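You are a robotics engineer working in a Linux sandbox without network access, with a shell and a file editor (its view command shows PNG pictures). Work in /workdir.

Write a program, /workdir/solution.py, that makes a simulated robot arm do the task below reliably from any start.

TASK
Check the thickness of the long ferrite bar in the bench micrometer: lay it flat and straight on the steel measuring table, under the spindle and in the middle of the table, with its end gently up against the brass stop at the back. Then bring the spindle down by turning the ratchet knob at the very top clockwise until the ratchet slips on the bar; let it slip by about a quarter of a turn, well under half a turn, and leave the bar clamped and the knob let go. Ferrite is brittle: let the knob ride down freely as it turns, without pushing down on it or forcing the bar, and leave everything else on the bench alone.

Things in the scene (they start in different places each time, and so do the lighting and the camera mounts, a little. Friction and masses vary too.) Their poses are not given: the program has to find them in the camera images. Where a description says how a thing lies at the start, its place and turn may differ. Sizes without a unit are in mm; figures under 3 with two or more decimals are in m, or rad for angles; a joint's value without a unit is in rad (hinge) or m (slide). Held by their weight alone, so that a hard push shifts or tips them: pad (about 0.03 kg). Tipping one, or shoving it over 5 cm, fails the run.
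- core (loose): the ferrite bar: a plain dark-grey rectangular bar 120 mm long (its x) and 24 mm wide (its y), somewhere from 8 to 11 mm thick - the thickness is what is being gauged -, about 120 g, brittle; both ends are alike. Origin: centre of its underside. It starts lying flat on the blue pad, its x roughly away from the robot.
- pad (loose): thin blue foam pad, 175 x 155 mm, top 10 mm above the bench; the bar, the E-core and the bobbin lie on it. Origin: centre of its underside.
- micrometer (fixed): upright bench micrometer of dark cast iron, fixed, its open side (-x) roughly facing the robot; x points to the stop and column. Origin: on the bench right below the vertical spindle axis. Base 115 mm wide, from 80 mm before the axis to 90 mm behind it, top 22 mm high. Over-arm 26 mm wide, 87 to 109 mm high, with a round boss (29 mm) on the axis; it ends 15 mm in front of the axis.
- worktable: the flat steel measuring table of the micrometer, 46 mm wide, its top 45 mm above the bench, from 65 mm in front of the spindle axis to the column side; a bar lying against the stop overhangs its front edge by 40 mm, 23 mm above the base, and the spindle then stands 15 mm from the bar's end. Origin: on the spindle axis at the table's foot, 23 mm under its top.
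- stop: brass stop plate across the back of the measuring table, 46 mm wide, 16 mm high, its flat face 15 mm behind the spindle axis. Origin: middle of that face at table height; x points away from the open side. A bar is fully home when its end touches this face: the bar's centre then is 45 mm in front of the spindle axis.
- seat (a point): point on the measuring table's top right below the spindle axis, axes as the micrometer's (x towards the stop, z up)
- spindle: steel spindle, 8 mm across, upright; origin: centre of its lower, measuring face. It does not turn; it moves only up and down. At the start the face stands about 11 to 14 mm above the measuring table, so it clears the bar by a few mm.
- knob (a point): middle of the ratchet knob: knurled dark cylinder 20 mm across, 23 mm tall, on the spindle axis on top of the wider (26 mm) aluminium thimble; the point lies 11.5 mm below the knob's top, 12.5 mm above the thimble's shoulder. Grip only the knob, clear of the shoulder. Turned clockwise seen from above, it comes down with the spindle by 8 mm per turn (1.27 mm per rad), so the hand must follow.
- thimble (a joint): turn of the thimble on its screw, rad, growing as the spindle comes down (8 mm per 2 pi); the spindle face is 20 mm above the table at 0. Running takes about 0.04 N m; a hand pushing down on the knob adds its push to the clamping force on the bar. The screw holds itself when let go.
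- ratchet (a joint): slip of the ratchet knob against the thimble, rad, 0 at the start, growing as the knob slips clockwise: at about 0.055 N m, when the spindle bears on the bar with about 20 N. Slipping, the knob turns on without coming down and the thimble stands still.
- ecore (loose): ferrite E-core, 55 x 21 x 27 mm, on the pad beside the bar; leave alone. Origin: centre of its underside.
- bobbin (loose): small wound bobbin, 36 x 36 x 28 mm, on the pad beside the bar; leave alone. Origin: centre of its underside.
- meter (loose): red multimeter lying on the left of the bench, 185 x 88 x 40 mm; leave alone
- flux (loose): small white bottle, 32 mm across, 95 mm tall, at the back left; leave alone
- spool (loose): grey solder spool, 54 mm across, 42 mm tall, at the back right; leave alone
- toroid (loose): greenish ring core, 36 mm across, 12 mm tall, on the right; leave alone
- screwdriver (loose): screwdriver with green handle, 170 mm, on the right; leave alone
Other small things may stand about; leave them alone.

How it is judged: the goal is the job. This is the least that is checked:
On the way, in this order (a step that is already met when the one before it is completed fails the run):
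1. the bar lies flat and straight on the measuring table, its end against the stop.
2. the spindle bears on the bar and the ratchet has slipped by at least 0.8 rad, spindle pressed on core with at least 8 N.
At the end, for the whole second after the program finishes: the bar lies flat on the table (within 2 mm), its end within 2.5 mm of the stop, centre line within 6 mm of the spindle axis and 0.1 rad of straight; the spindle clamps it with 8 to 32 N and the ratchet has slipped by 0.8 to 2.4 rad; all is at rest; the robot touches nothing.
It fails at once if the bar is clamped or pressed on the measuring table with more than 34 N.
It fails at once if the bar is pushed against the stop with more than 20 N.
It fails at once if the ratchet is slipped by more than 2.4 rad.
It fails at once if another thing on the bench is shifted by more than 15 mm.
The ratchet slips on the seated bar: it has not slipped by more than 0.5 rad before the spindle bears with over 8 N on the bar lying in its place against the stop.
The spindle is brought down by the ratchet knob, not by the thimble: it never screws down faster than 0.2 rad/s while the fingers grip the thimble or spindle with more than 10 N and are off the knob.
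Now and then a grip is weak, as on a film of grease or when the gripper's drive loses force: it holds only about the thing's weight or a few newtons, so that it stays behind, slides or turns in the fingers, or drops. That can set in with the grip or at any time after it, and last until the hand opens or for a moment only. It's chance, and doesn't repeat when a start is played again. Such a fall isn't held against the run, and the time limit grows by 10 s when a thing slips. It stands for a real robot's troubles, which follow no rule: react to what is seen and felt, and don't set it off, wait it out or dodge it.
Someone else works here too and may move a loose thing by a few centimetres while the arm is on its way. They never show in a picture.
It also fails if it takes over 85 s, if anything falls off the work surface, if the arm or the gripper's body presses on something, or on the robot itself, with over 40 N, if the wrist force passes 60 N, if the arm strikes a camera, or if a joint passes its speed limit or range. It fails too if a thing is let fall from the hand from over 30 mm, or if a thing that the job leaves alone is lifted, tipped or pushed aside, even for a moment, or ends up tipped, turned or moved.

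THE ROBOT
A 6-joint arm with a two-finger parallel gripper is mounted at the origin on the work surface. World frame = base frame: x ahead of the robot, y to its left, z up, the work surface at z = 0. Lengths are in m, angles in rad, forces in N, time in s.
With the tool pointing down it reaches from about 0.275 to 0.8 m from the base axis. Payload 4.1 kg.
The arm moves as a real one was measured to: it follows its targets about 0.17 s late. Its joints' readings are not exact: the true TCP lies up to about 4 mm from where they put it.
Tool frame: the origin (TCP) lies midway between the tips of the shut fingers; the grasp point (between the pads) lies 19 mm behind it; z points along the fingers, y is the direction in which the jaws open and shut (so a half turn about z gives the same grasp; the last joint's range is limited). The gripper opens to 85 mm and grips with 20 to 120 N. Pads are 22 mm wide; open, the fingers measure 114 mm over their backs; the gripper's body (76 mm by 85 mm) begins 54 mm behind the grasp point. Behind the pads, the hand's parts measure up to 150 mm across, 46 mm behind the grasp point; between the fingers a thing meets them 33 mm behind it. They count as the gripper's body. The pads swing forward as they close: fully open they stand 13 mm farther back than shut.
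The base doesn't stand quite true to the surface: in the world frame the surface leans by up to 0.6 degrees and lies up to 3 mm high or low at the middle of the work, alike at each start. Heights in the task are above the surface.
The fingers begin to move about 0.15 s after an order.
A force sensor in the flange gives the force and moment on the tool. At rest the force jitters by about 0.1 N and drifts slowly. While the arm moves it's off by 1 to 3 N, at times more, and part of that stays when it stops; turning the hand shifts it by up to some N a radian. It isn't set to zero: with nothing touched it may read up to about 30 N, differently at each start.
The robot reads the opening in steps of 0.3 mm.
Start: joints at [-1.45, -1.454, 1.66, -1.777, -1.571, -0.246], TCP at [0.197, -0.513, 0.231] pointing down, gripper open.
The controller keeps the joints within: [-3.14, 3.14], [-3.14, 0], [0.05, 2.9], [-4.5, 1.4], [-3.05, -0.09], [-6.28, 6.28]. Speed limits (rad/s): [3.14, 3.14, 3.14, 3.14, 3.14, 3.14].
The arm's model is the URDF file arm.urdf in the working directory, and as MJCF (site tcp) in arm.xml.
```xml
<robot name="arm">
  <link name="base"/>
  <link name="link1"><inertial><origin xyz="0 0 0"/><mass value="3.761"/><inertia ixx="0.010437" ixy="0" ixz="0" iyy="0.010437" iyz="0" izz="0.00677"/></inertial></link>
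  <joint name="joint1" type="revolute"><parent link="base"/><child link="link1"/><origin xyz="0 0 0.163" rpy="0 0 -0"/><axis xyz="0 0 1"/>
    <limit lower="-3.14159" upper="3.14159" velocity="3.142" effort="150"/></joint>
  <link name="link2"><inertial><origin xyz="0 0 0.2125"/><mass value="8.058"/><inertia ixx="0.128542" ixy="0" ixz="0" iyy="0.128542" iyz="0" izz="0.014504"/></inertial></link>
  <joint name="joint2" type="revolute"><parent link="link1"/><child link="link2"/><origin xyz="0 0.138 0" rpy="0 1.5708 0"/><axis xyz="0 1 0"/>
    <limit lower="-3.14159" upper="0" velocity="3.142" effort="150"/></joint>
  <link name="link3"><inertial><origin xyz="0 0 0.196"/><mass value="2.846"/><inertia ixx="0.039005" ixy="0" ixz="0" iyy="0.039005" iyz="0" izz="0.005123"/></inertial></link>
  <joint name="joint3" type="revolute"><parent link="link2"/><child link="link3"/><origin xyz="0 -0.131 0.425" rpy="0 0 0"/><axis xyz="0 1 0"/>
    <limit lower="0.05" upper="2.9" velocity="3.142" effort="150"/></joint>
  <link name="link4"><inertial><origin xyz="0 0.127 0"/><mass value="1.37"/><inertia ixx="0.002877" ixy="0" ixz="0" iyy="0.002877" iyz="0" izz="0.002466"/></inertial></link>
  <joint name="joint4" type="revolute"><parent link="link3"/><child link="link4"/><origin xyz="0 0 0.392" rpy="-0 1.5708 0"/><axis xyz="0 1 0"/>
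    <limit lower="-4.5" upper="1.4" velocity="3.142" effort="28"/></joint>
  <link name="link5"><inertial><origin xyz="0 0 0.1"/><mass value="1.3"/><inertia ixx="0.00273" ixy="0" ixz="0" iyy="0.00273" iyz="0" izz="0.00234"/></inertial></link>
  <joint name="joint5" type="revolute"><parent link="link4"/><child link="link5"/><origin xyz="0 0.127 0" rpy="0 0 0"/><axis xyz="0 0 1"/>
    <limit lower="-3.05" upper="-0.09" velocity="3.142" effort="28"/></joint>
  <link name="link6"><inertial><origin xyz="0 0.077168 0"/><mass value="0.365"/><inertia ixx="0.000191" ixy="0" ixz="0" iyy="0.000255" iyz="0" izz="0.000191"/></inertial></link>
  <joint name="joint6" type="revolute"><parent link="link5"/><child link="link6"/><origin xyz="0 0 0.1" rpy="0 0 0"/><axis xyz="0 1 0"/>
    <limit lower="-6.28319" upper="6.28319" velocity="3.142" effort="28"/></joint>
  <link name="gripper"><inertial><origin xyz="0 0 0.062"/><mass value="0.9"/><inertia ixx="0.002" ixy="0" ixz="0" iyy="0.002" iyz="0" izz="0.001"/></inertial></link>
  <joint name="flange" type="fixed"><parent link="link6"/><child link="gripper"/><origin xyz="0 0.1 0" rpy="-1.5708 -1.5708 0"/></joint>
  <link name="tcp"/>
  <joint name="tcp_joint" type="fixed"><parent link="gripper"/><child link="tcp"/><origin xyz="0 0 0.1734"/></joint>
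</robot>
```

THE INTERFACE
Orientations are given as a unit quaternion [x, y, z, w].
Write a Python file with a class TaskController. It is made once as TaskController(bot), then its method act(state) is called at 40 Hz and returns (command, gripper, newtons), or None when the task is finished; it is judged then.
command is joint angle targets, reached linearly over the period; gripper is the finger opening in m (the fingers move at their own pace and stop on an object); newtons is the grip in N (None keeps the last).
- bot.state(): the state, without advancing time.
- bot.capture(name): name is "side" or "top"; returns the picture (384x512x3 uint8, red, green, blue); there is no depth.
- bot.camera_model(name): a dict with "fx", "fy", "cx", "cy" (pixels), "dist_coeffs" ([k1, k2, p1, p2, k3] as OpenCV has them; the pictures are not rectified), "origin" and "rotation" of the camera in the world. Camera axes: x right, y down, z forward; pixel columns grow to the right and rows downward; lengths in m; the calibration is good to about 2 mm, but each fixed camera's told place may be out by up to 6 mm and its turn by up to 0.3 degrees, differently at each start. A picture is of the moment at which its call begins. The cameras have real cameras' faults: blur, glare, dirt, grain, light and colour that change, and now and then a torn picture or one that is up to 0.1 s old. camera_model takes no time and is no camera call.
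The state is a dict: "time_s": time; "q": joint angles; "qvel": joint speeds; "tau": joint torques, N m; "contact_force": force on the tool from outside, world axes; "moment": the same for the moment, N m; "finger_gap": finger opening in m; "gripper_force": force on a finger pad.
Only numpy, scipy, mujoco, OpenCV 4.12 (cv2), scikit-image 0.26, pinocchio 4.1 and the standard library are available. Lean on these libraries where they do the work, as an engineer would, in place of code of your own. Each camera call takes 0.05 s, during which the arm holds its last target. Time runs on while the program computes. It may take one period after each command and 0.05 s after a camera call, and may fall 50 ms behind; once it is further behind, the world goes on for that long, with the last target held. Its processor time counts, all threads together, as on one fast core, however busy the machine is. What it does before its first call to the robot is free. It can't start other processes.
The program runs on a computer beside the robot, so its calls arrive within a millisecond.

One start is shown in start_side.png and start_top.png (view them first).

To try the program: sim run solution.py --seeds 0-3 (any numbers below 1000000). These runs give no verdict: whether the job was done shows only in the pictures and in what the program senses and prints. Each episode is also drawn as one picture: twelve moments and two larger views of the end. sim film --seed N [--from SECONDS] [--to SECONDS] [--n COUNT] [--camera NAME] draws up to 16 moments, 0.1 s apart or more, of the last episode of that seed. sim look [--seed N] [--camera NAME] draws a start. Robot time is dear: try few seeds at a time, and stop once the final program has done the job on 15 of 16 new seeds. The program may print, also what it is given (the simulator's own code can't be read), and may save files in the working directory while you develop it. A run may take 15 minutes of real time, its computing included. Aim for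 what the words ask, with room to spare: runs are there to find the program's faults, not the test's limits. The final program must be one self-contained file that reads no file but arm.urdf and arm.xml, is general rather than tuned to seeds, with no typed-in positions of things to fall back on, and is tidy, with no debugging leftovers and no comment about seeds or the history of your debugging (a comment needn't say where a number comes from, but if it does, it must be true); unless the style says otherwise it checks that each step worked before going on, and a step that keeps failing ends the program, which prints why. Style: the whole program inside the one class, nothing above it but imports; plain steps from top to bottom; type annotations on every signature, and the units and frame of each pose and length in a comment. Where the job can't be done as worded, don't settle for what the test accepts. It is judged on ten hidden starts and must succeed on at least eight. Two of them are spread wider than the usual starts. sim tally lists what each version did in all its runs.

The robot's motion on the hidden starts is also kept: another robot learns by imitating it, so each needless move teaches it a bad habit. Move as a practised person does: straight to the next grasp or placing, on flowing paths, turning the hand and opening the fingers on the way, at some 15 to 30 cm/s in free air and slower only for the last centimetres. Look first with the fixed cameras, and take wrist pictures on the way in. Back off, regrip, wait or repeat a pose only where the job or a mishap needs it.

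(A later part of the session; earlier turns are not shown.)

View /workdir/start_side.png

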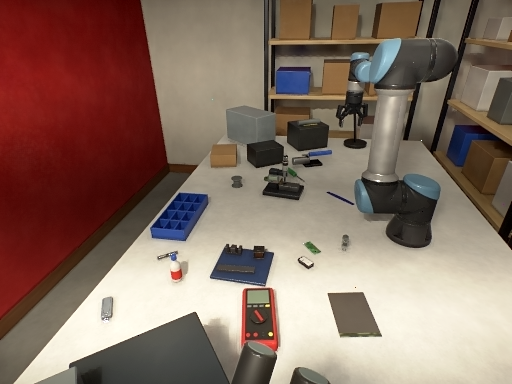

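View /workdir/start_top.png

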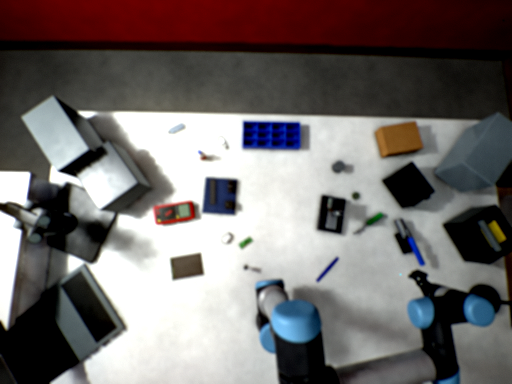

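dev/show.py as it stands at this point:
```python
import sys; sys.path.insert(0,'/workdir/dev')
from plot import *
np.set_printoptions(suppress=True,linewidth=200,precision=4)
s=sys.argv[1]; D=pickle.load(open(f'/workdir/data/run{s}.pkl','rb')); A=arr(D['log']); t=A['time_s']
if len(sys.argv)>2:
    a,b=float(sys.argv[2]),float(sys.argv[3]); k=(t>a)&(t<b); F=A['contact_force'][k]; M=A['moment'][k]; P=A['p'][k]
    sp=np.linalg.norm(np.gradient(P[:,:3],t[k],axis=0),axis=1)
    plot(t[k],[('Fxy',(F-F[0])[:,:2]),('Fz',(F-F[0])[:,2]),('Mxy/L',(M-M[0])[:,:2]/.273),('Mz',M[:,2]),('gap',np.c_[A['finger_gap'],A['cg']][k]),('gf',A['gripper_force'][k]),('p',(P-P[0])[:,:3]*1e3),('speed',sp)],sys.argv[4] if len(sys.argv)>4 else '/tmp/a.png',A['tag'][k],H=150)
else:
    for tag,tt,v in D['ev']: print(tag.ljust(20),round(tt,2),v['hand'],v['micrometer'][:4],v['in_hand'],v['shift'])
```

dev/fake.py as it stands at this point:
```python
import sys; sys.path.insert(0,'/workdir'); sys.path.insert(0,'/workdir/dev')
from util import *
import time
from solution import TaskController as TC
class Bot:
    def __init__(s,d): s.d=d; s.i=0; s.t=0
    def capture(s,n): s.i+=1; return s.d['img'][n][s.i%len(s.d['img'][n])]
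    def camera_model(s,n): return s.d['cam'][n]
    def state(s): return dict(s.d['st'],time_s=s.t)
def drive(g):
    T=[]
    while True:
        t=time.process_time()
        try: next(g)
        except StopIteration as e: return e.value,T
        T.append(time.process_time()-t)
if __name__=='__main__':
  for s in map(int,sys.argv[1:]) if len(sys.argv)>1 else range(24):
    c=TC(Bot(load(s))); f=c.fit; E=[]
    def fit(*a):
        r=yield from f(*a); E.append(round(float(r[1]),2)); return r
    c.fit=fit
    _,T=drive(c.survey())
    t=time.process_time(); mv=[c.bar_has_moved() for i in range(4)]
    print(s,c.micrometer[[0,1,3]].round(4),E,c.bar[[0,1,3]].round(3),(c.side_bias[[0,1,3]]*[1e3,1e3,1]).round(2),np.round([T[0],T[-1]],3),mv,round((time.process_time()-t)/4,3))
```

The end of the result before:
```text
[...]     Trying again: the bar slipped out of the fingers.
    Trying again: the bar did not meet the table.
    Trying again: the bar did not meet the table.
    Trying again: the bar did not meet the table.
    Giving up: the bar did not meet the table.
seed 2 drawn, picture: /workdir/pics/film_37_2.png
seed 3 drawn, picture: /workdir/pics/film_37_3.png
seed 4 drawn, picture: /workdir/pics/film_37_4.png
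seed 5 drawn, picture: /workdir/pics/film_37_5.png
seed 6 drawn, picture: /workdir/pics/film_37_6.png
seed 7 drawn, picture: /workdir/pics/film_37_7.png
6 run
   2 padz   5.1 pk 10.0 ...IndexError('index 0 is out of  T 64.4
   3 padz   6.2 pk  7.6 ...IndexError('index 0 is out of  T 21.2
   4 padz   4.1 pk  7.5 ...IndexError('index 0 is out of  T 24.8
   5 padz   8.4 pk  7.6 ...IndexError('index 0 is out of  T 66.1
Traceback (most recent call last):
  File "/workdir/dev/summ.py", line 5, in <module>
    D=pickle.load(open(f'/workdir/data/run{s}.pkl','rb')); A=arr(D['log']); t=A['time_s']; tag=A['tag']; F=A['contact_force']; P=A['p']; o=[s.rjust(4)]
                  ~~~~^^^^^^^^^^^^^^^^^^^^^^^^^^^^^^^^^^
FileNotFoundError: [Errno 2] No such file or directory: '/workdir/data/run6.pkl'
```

```bash
cd /workdir; python dev/show.py 4; python dev/show.py 7 | head -14; python dev/show.py 4 4 26 /tmp/a.png; python dev/show.py 7 4 22 /tmp/b.png
```

View /tmp/a.png

View /tmp/b.png

```text
measure_micrometer   0.0 [ 0.1973 -0.5134  0.2313 -1.204  -0.    ] [0. 0. 0. 0.] [0. 0. 0.] [0. 0. 0.]
pick_bar             0.94 [ 0.1972 -0.5134  0.2313 -1.204   0.    ] [ 0.63    0.2514  0.     -0.2379] [0. 0. 0.] [0. 0. 0.]
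close_on_bar         4.69 [ 0.6303 -0.2497  0.0041 -0.218   0.2   ] [ 0.63    0.2514  0.     -0.2379] [ 0.005   0.     -0.0022] [0. 0. 0.]
lay_bar              5.02 [ 0.6305 -0.2499  0.007  -0.218   0.2008] [ 0.63    0.2514 -0.0052 -0.2379] [ 0.005   0.     -0.0022] [0. 0. 0.]
measure_held_bar     7.99 [ 0.4927  0.2799  0.062  -0.2376  0.1998] [ 0.63    0.2514 -0.0052 -0.2379] [ 0.005   0.     -0.0022] [0. 0. 0.]
lay_bar              8.74 [ 0.5172  0.2787  0.0587 -0.2378  0.1996] [ 0.63    0.2486 -0.0052 -0.2379] [ 0.0063  0.     -0.0065] [ 0.0013 -0.001   0.0019]
put_bar_back         10.97 [ 0.5554  0.2679  0.0434 -0.2387  0.2091] [ 0.63    0.2486 -0.0052 -0.2379] [ 0.0063  0.     -0.0065] [ 0.0013 -0.001   0.0019]
let_go               16.59 [ 0.6306 -0.2499  0.0068 -0.2179  0.2009] [ 0.63    0.2486 -0.0052 -0.2379] [ 0.0063  0.     -0.0065] [ 0.0013 -0.001   0.0019]
recover              16.87 [ 0.6306 -0.2499  0.0071 -0.218   0.2009] [ 0.63    0.2486 -0.0052 -0.2379] [ 0.0063  0.     -0.0065] [ 0.0013 -0.001   0.0019]
pick_bar             17.59 [ 0.6308 -0.25    0.0728 -0.2178  0.2016] [ 0.63    0.2486 -0.0052 -0.2379] [ 0.0063  0.     -0.0065] [ 0.0013 -0.001   0.0019]
close_on_bar         20.32 [ 0.6284 -0.3617  0.0031 -1.03    0.2   ] [ 0.63    0.2486 -0.0052 -0.2379] [ 0.005   0.     -0.0022] [ 0.0013 -0.001   0.0019]
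let_go               21.22 [ 0.6286 -0.3619  0.0063 -1.0301  0.2007] [ 0.63    0.2486 -0.0052 -0.2379] [ 0.005   0.     -0.0022] [ 0.0013 -0.001   0.0019]
recover              21.62 [ 0.6286 -0.3618  0.0063 -1.03    0.2007] [ 0.63    0.2486 -0.0052 -0.2379] [ 0.005   0.     -0.0022] [ 0.0013 -0.001   0.0019]
pick_bar             22.34 [ 0.6288 -0.362   0.0725 -1.0301  0.2013] [ 0.63    0.2486 -0.0052 -0.2379] [ 0.005   0.     -0.0022] [ 0.0013 -0.001   0.0019]
recover              24.43 [ 0.6034 -0.311   0.0276 -1.4412  0.1997] [ 0.63    0.2486 -0.0052 -0.2379] [ 0.005   0.     -0.0022] [ 0.0013 -0.001   0.0019]
end                  24.76 [ 0.6033 -0.311   0.0401 -1.441   0.1993] [ 0.63    0.2486 -0.0052 -0.2379] [ 0.005   0.     -0.0022] [ 0.0013 -0.001   0.0019]
measure_micrometer   0.0 [ 0.1972 -0.5134  0.2313 -1.204   0.    ] [0. 0. 0. 0.] [0. 0. 0.] [0. 0. 0.]
pick_bar             0.93 [ 0.1972 -0.5134  0.2313 -1.204   0.0001] [ 0.5413 -0.1152  0.     -0.153 ] [0. 0. 0.] [0. 0. 0.]
close_on_bar         5.78 [0.5942 0.2188 0.0073 0.7437 0.2001] [ 0.5413 -0.1152  0.     -0.153 ] [ 0.005   0.     -0.0022] [0. 0. 0.]
lay_bar              6.1 [0.5944 0.2188 0.0102 0.7438 0.2007] [ 0.5413 -0.1152 -0.002  -0.153 ] [ 0.005   0.     -0.0022] [0. 0. 0.]
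let_go               6.5 [0.5935 0.2184 0.0364 0.7398 0.1994] [ 0.5413 -0.1152 -0.002  -0.153 ] [ 0.005   0.     -0.0022] [0. 0. 0.]
recover              6.92 [0.5934 0.2183 0.0367 0.7393 0.1993] [ 0.5413 -0.1152 -0.002  -0.153 ] [ 0.005   0.     -0.0022] [0. 0. 0.]
pick_bar             7.5 [0.5937 0.2184 0.0738 0.7399 0.1998] [ 0.5413 -0.1152 -0.002  -0.153 ] [ 0.005   0.     -0.0022] [0. 0. 0.]
close_on_bar         9.3 [0.5974 0.2155 0.0074 0.77   0.2   ] [ 0.5413 -0.1152 -0.002  -0.153 ] [ 0.005   0.     -0.0022] [0. 0. 0.]
lay_bar              9.62 [0.5976 0.2156 0.0103 0.7701 0.2006] [ 0.5413 -0.1152 -0.0019 -0.153 ] [ 0.005   0.     -0.0022] [0. 0. 0.]
measure_held_bar     11.93 [ 0.4035 -0.0883  0.0653 -0.1526  0.1996] [ 0.5413 -0.1152 -0.0019 -0.153 ] [ 0.005   0.     -0.0022] [0. 0. 0.]
lay_bar              12.68 [ 0.4266 -0.0975  0.062  -0.153   0.1996] [ 0.5407 -0.1117 -0.0019 -0.153 ] [ 0.0099  0.     -0.0048] [ 0.0003 -0.0018  0.0029]
put_bar_back         14.85 [ 0.4602 -0.0998  0.0428 -0.1525  0.2055] [ 0.5407 -0.1117 -0.0019 -0.153 ] [ 0.0099  0.     -0.0048] [ 0.0003 -0.0018  0.0029]
let_go               19.45 [0.5973 0.2155 0.0102 0.7699 0.1997] [ 0.5407 -0.1117 -0.0019 -0.153 ] [ 0.0099  0.     -0.0048] [ 0.0003 -0.0018  0.0029]
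recover              19.73 [0.5974 0.2155 0.0105 0.7699 0.1998] [ 0.5407 -0.1117 -0.0019 -0.153 ] [ 0.0099  0.     -0.0048] [ 0.0003 -0.0018  0.0029]
```

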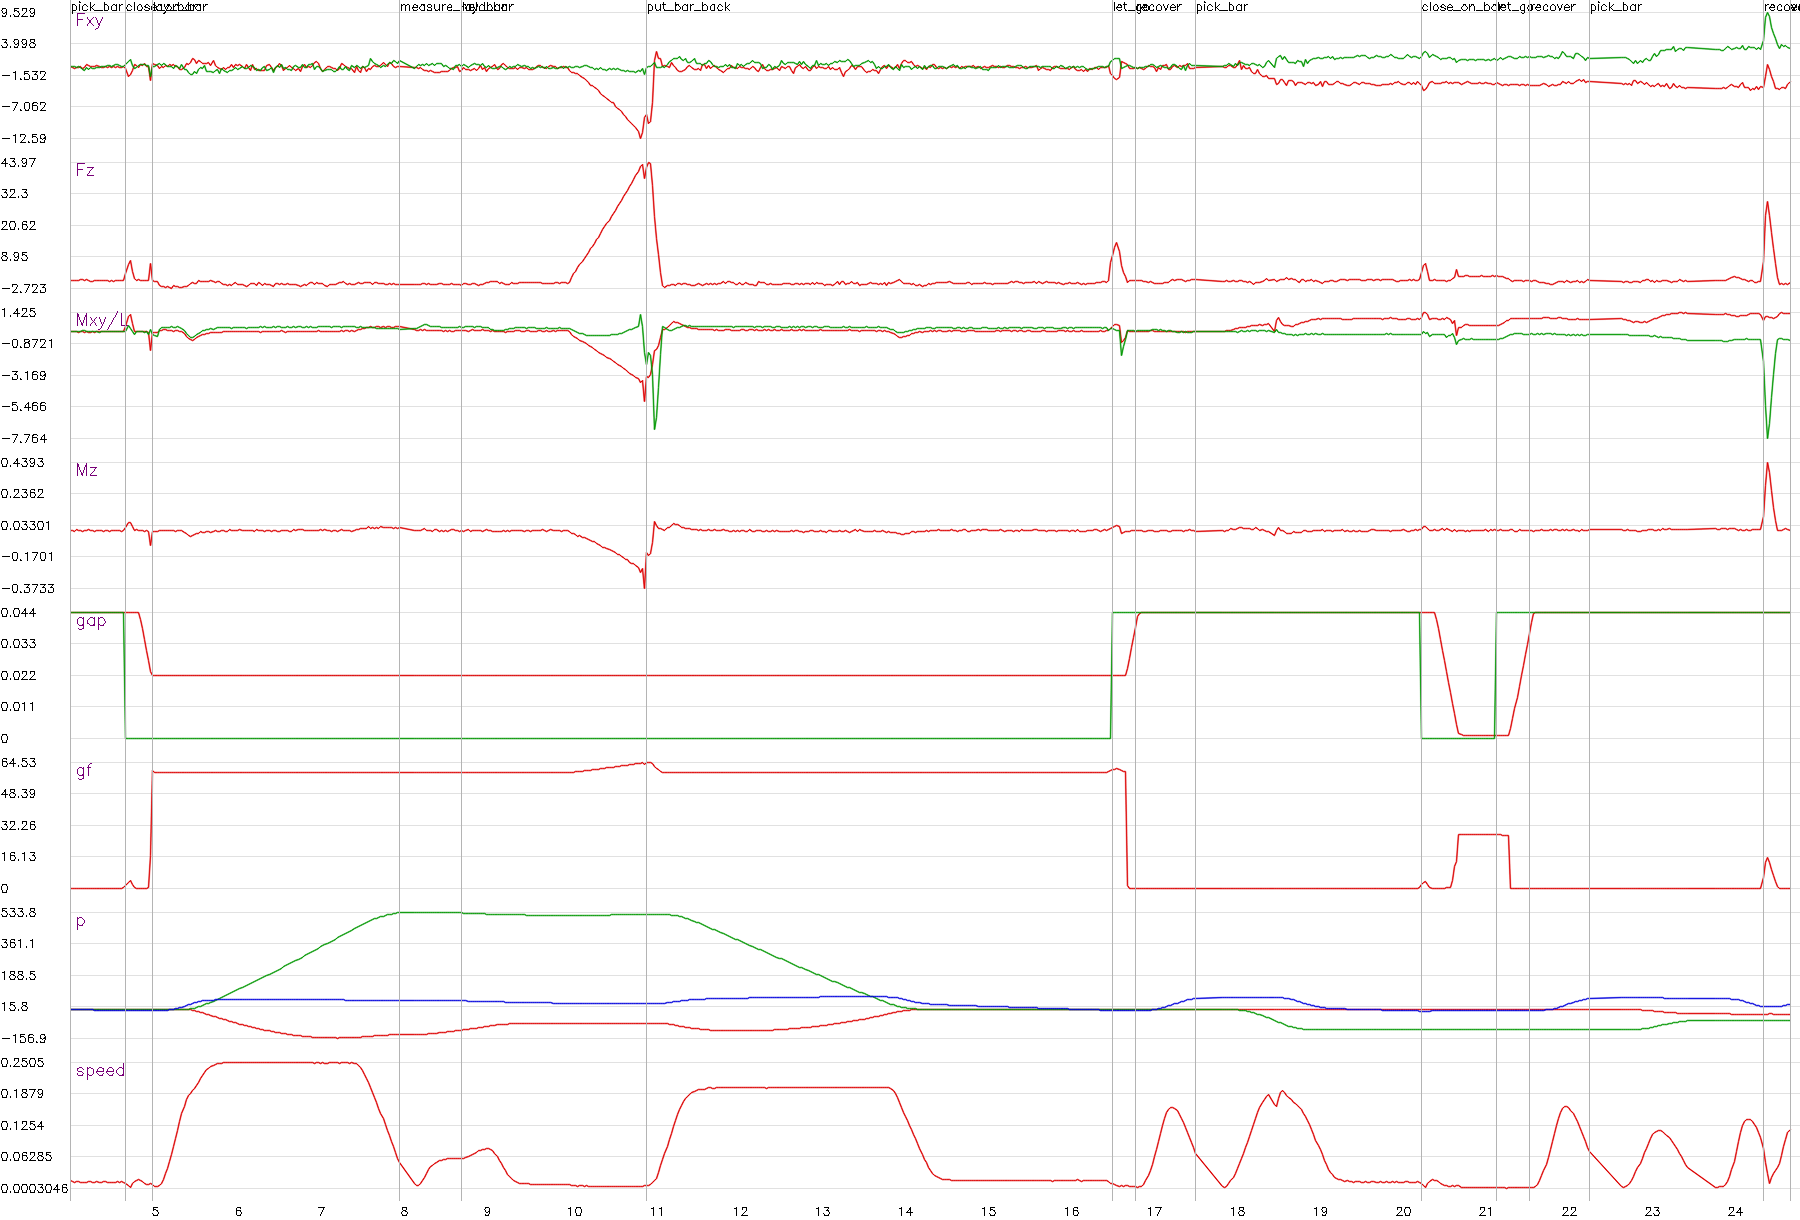

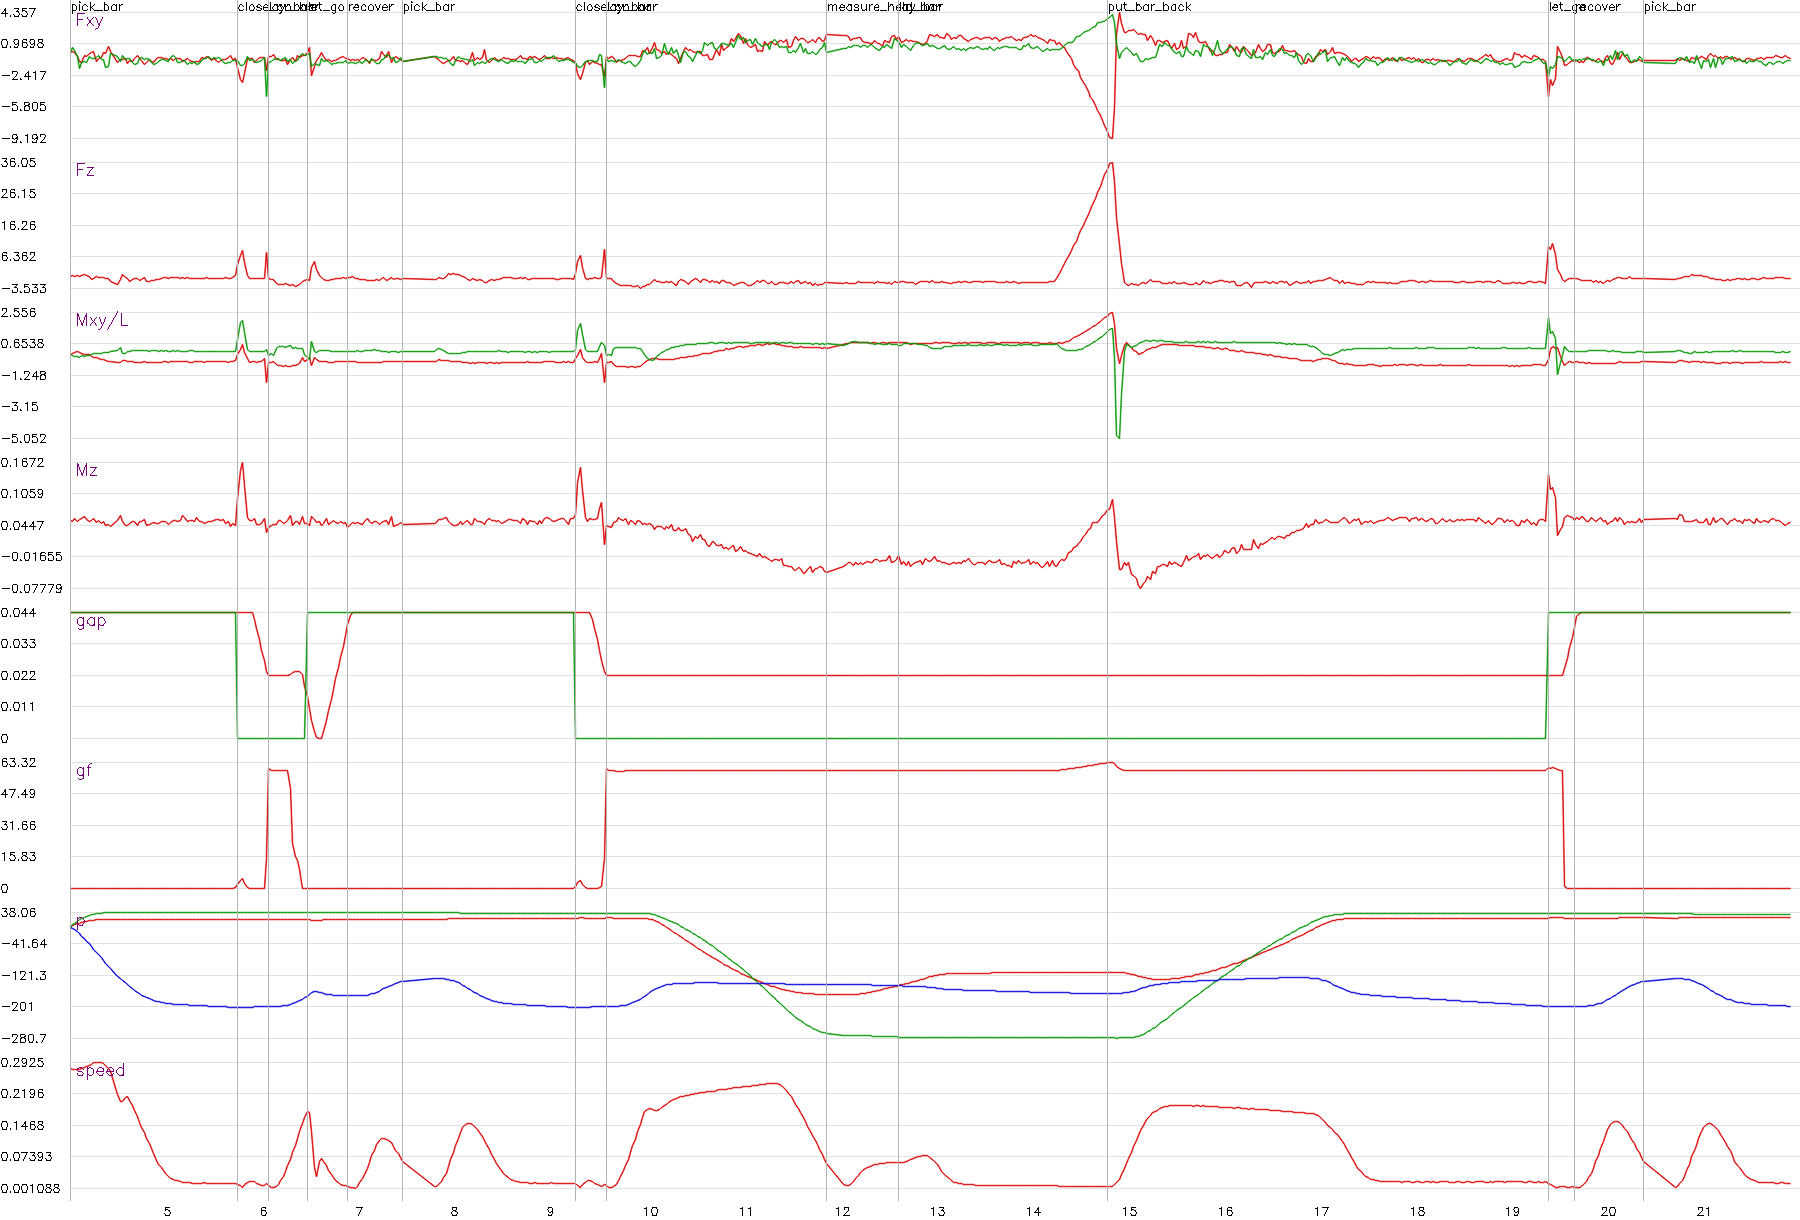

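```bash
cd /workdir; cat > dev/hcal.py <<'E'
from fake import *
np.set_printoptions(suppress=True,linewidth=200,precision=2)
D0=dict(fw=9.,fo=20.,z0=1.,z1=36.,lw=14.,lo=35.,l1=55.,mw=17.,mo=48.,e=1.)
def hand(D):
    g=type('o',(),D)
    return np.array([[-g.fw,g.fw,-g.fo,-12,g.z0,g.z1],[-g.lw,g.lw,-g.lo,-12,g.z1,g.l1],[-g.fw,g.fw,12,g.fo,g.z0,g.z1],[-g.lw,g.lw,12,g.lo,g.z1,g.l1],[-g.mw,g.mw,-g.mo,g.mo,g.l1,80]])/1000
K=list(D0)[:-1]
V=[]
for s in sys.argv[1:]:
    D=pickle.load(open(f'/workdir/data/run{s}.pkl','rb')); P=D['pics']
    d=dict(cam=D['cam'],st=P[0][1],img={n:[p[2] for p in P[:8] if p[0]==n] for n in('side','top')})
    c=TC(Bot(d)); back=c.grey(c.photograph('side',4))
    ev=[e for e in D['ev'] if e[0]=='measure_held_bar'][0]; p=[p for p in P if 0<=p[1]['time_s']-ev[1]<.2][1]
    V.append((s,c,back,c.grey(np.float32(p[2])),c.pose_at(p[1]['q']),ev[2]['in_hand']))
def outl(c,h,ih,D,u):
    cam=c.cameras['side']; seen=h+np.r_[cam['axes'][:,:2]@u[:2],0,0]; e=D['e']/1000
    bar=c.at(seen*[1,1,1,1,0],*(ih+[u[2],0,0]))+[0,0,0,0,u[4]]
    b=c.faces(c.BAR[None]+[e,-e,e,-e,e,-e+u[3]],bar,cam['origin']); f=c.faces(hand(D),seen,cam['origin']); return np.vstack([f[:2],b,f[2:]])
D=dict(D0)
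for it in range(4):
    R=[];U=[];T=[]
    for s,c,back,pic,h,ih in V:
        (u,ex),_=drive(c.fit(pic,back,lambda u:outl(c,h,ih,D,u),np.zeros(5),np.array([.006,.006,.015,.003,.1]),9,slice(2,4))); U.append(np.r_[u*1e3,ex])
        Q=outl(c,h,ih,D,u); lo=np.floor(Q[2].reshape(-1,2).mean(0)).astype(int)-[28,32]; Z=8
        cr=pic[lo[1]:lo[1]+46,lo[0]:lo[0]+56]; cr=cv2.cvtColor((255*(cr/cr.max())**.6).astype(np.uint8),cv2.COLOR_GRAY2BGR); cr=cv2.resize(cr,None,fx=Z,fy=Z,interpolation=cv2.INTER_CUBIC)
        for q in Q.reshape(-1,4,2): cv2.polylines(cr,[np.int32(((q-lo+.5)*Z-.5)*16)],True,(0,0,255),1,cv2.LINE_AA,4)
        T.append(cr)
        (w,ex),_=drive(c.fit(pic,back,lambda w:outl(c,h,ih,{**D,**{k:D[k]+v for k,v in zip(K,w[5:])}},w[:5]),np.r_[u,np.zeros(len(K))],np.r_[.003,.003,.005,.002,.05,[2.]*len(K)],8,slice(2,4))); R.append(w[5:])
    for k,v in zip(K,np.median(R,0)): D[k]=round(float(D[k]+v),1)
    print(D)
print(np.array(U)); print(np.std(R,0))
T+=[T[0]*0]*(-len(T)%4); cv2.imwrite('/tmp/a.png',np.vstack([np.hstack(T[i:i+4]) for i in range(0,len(T),4)]))
E
OMP_NUM_THREADS=1 python dev/hcal.py 0 1 2 3 4 5 7
```

View /tmp/a.png

```text
Traceback (most recent call last):
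  File "/workdir/dev/hcal.py", line 11, in <module>
    d=dict(cam=D['cam'],st=P[0][1],img={n:[p[2] for p in P[:8] if p[0]==n] for n in('side','top')})
                           ~^^^
IndexError: list index out of range
```

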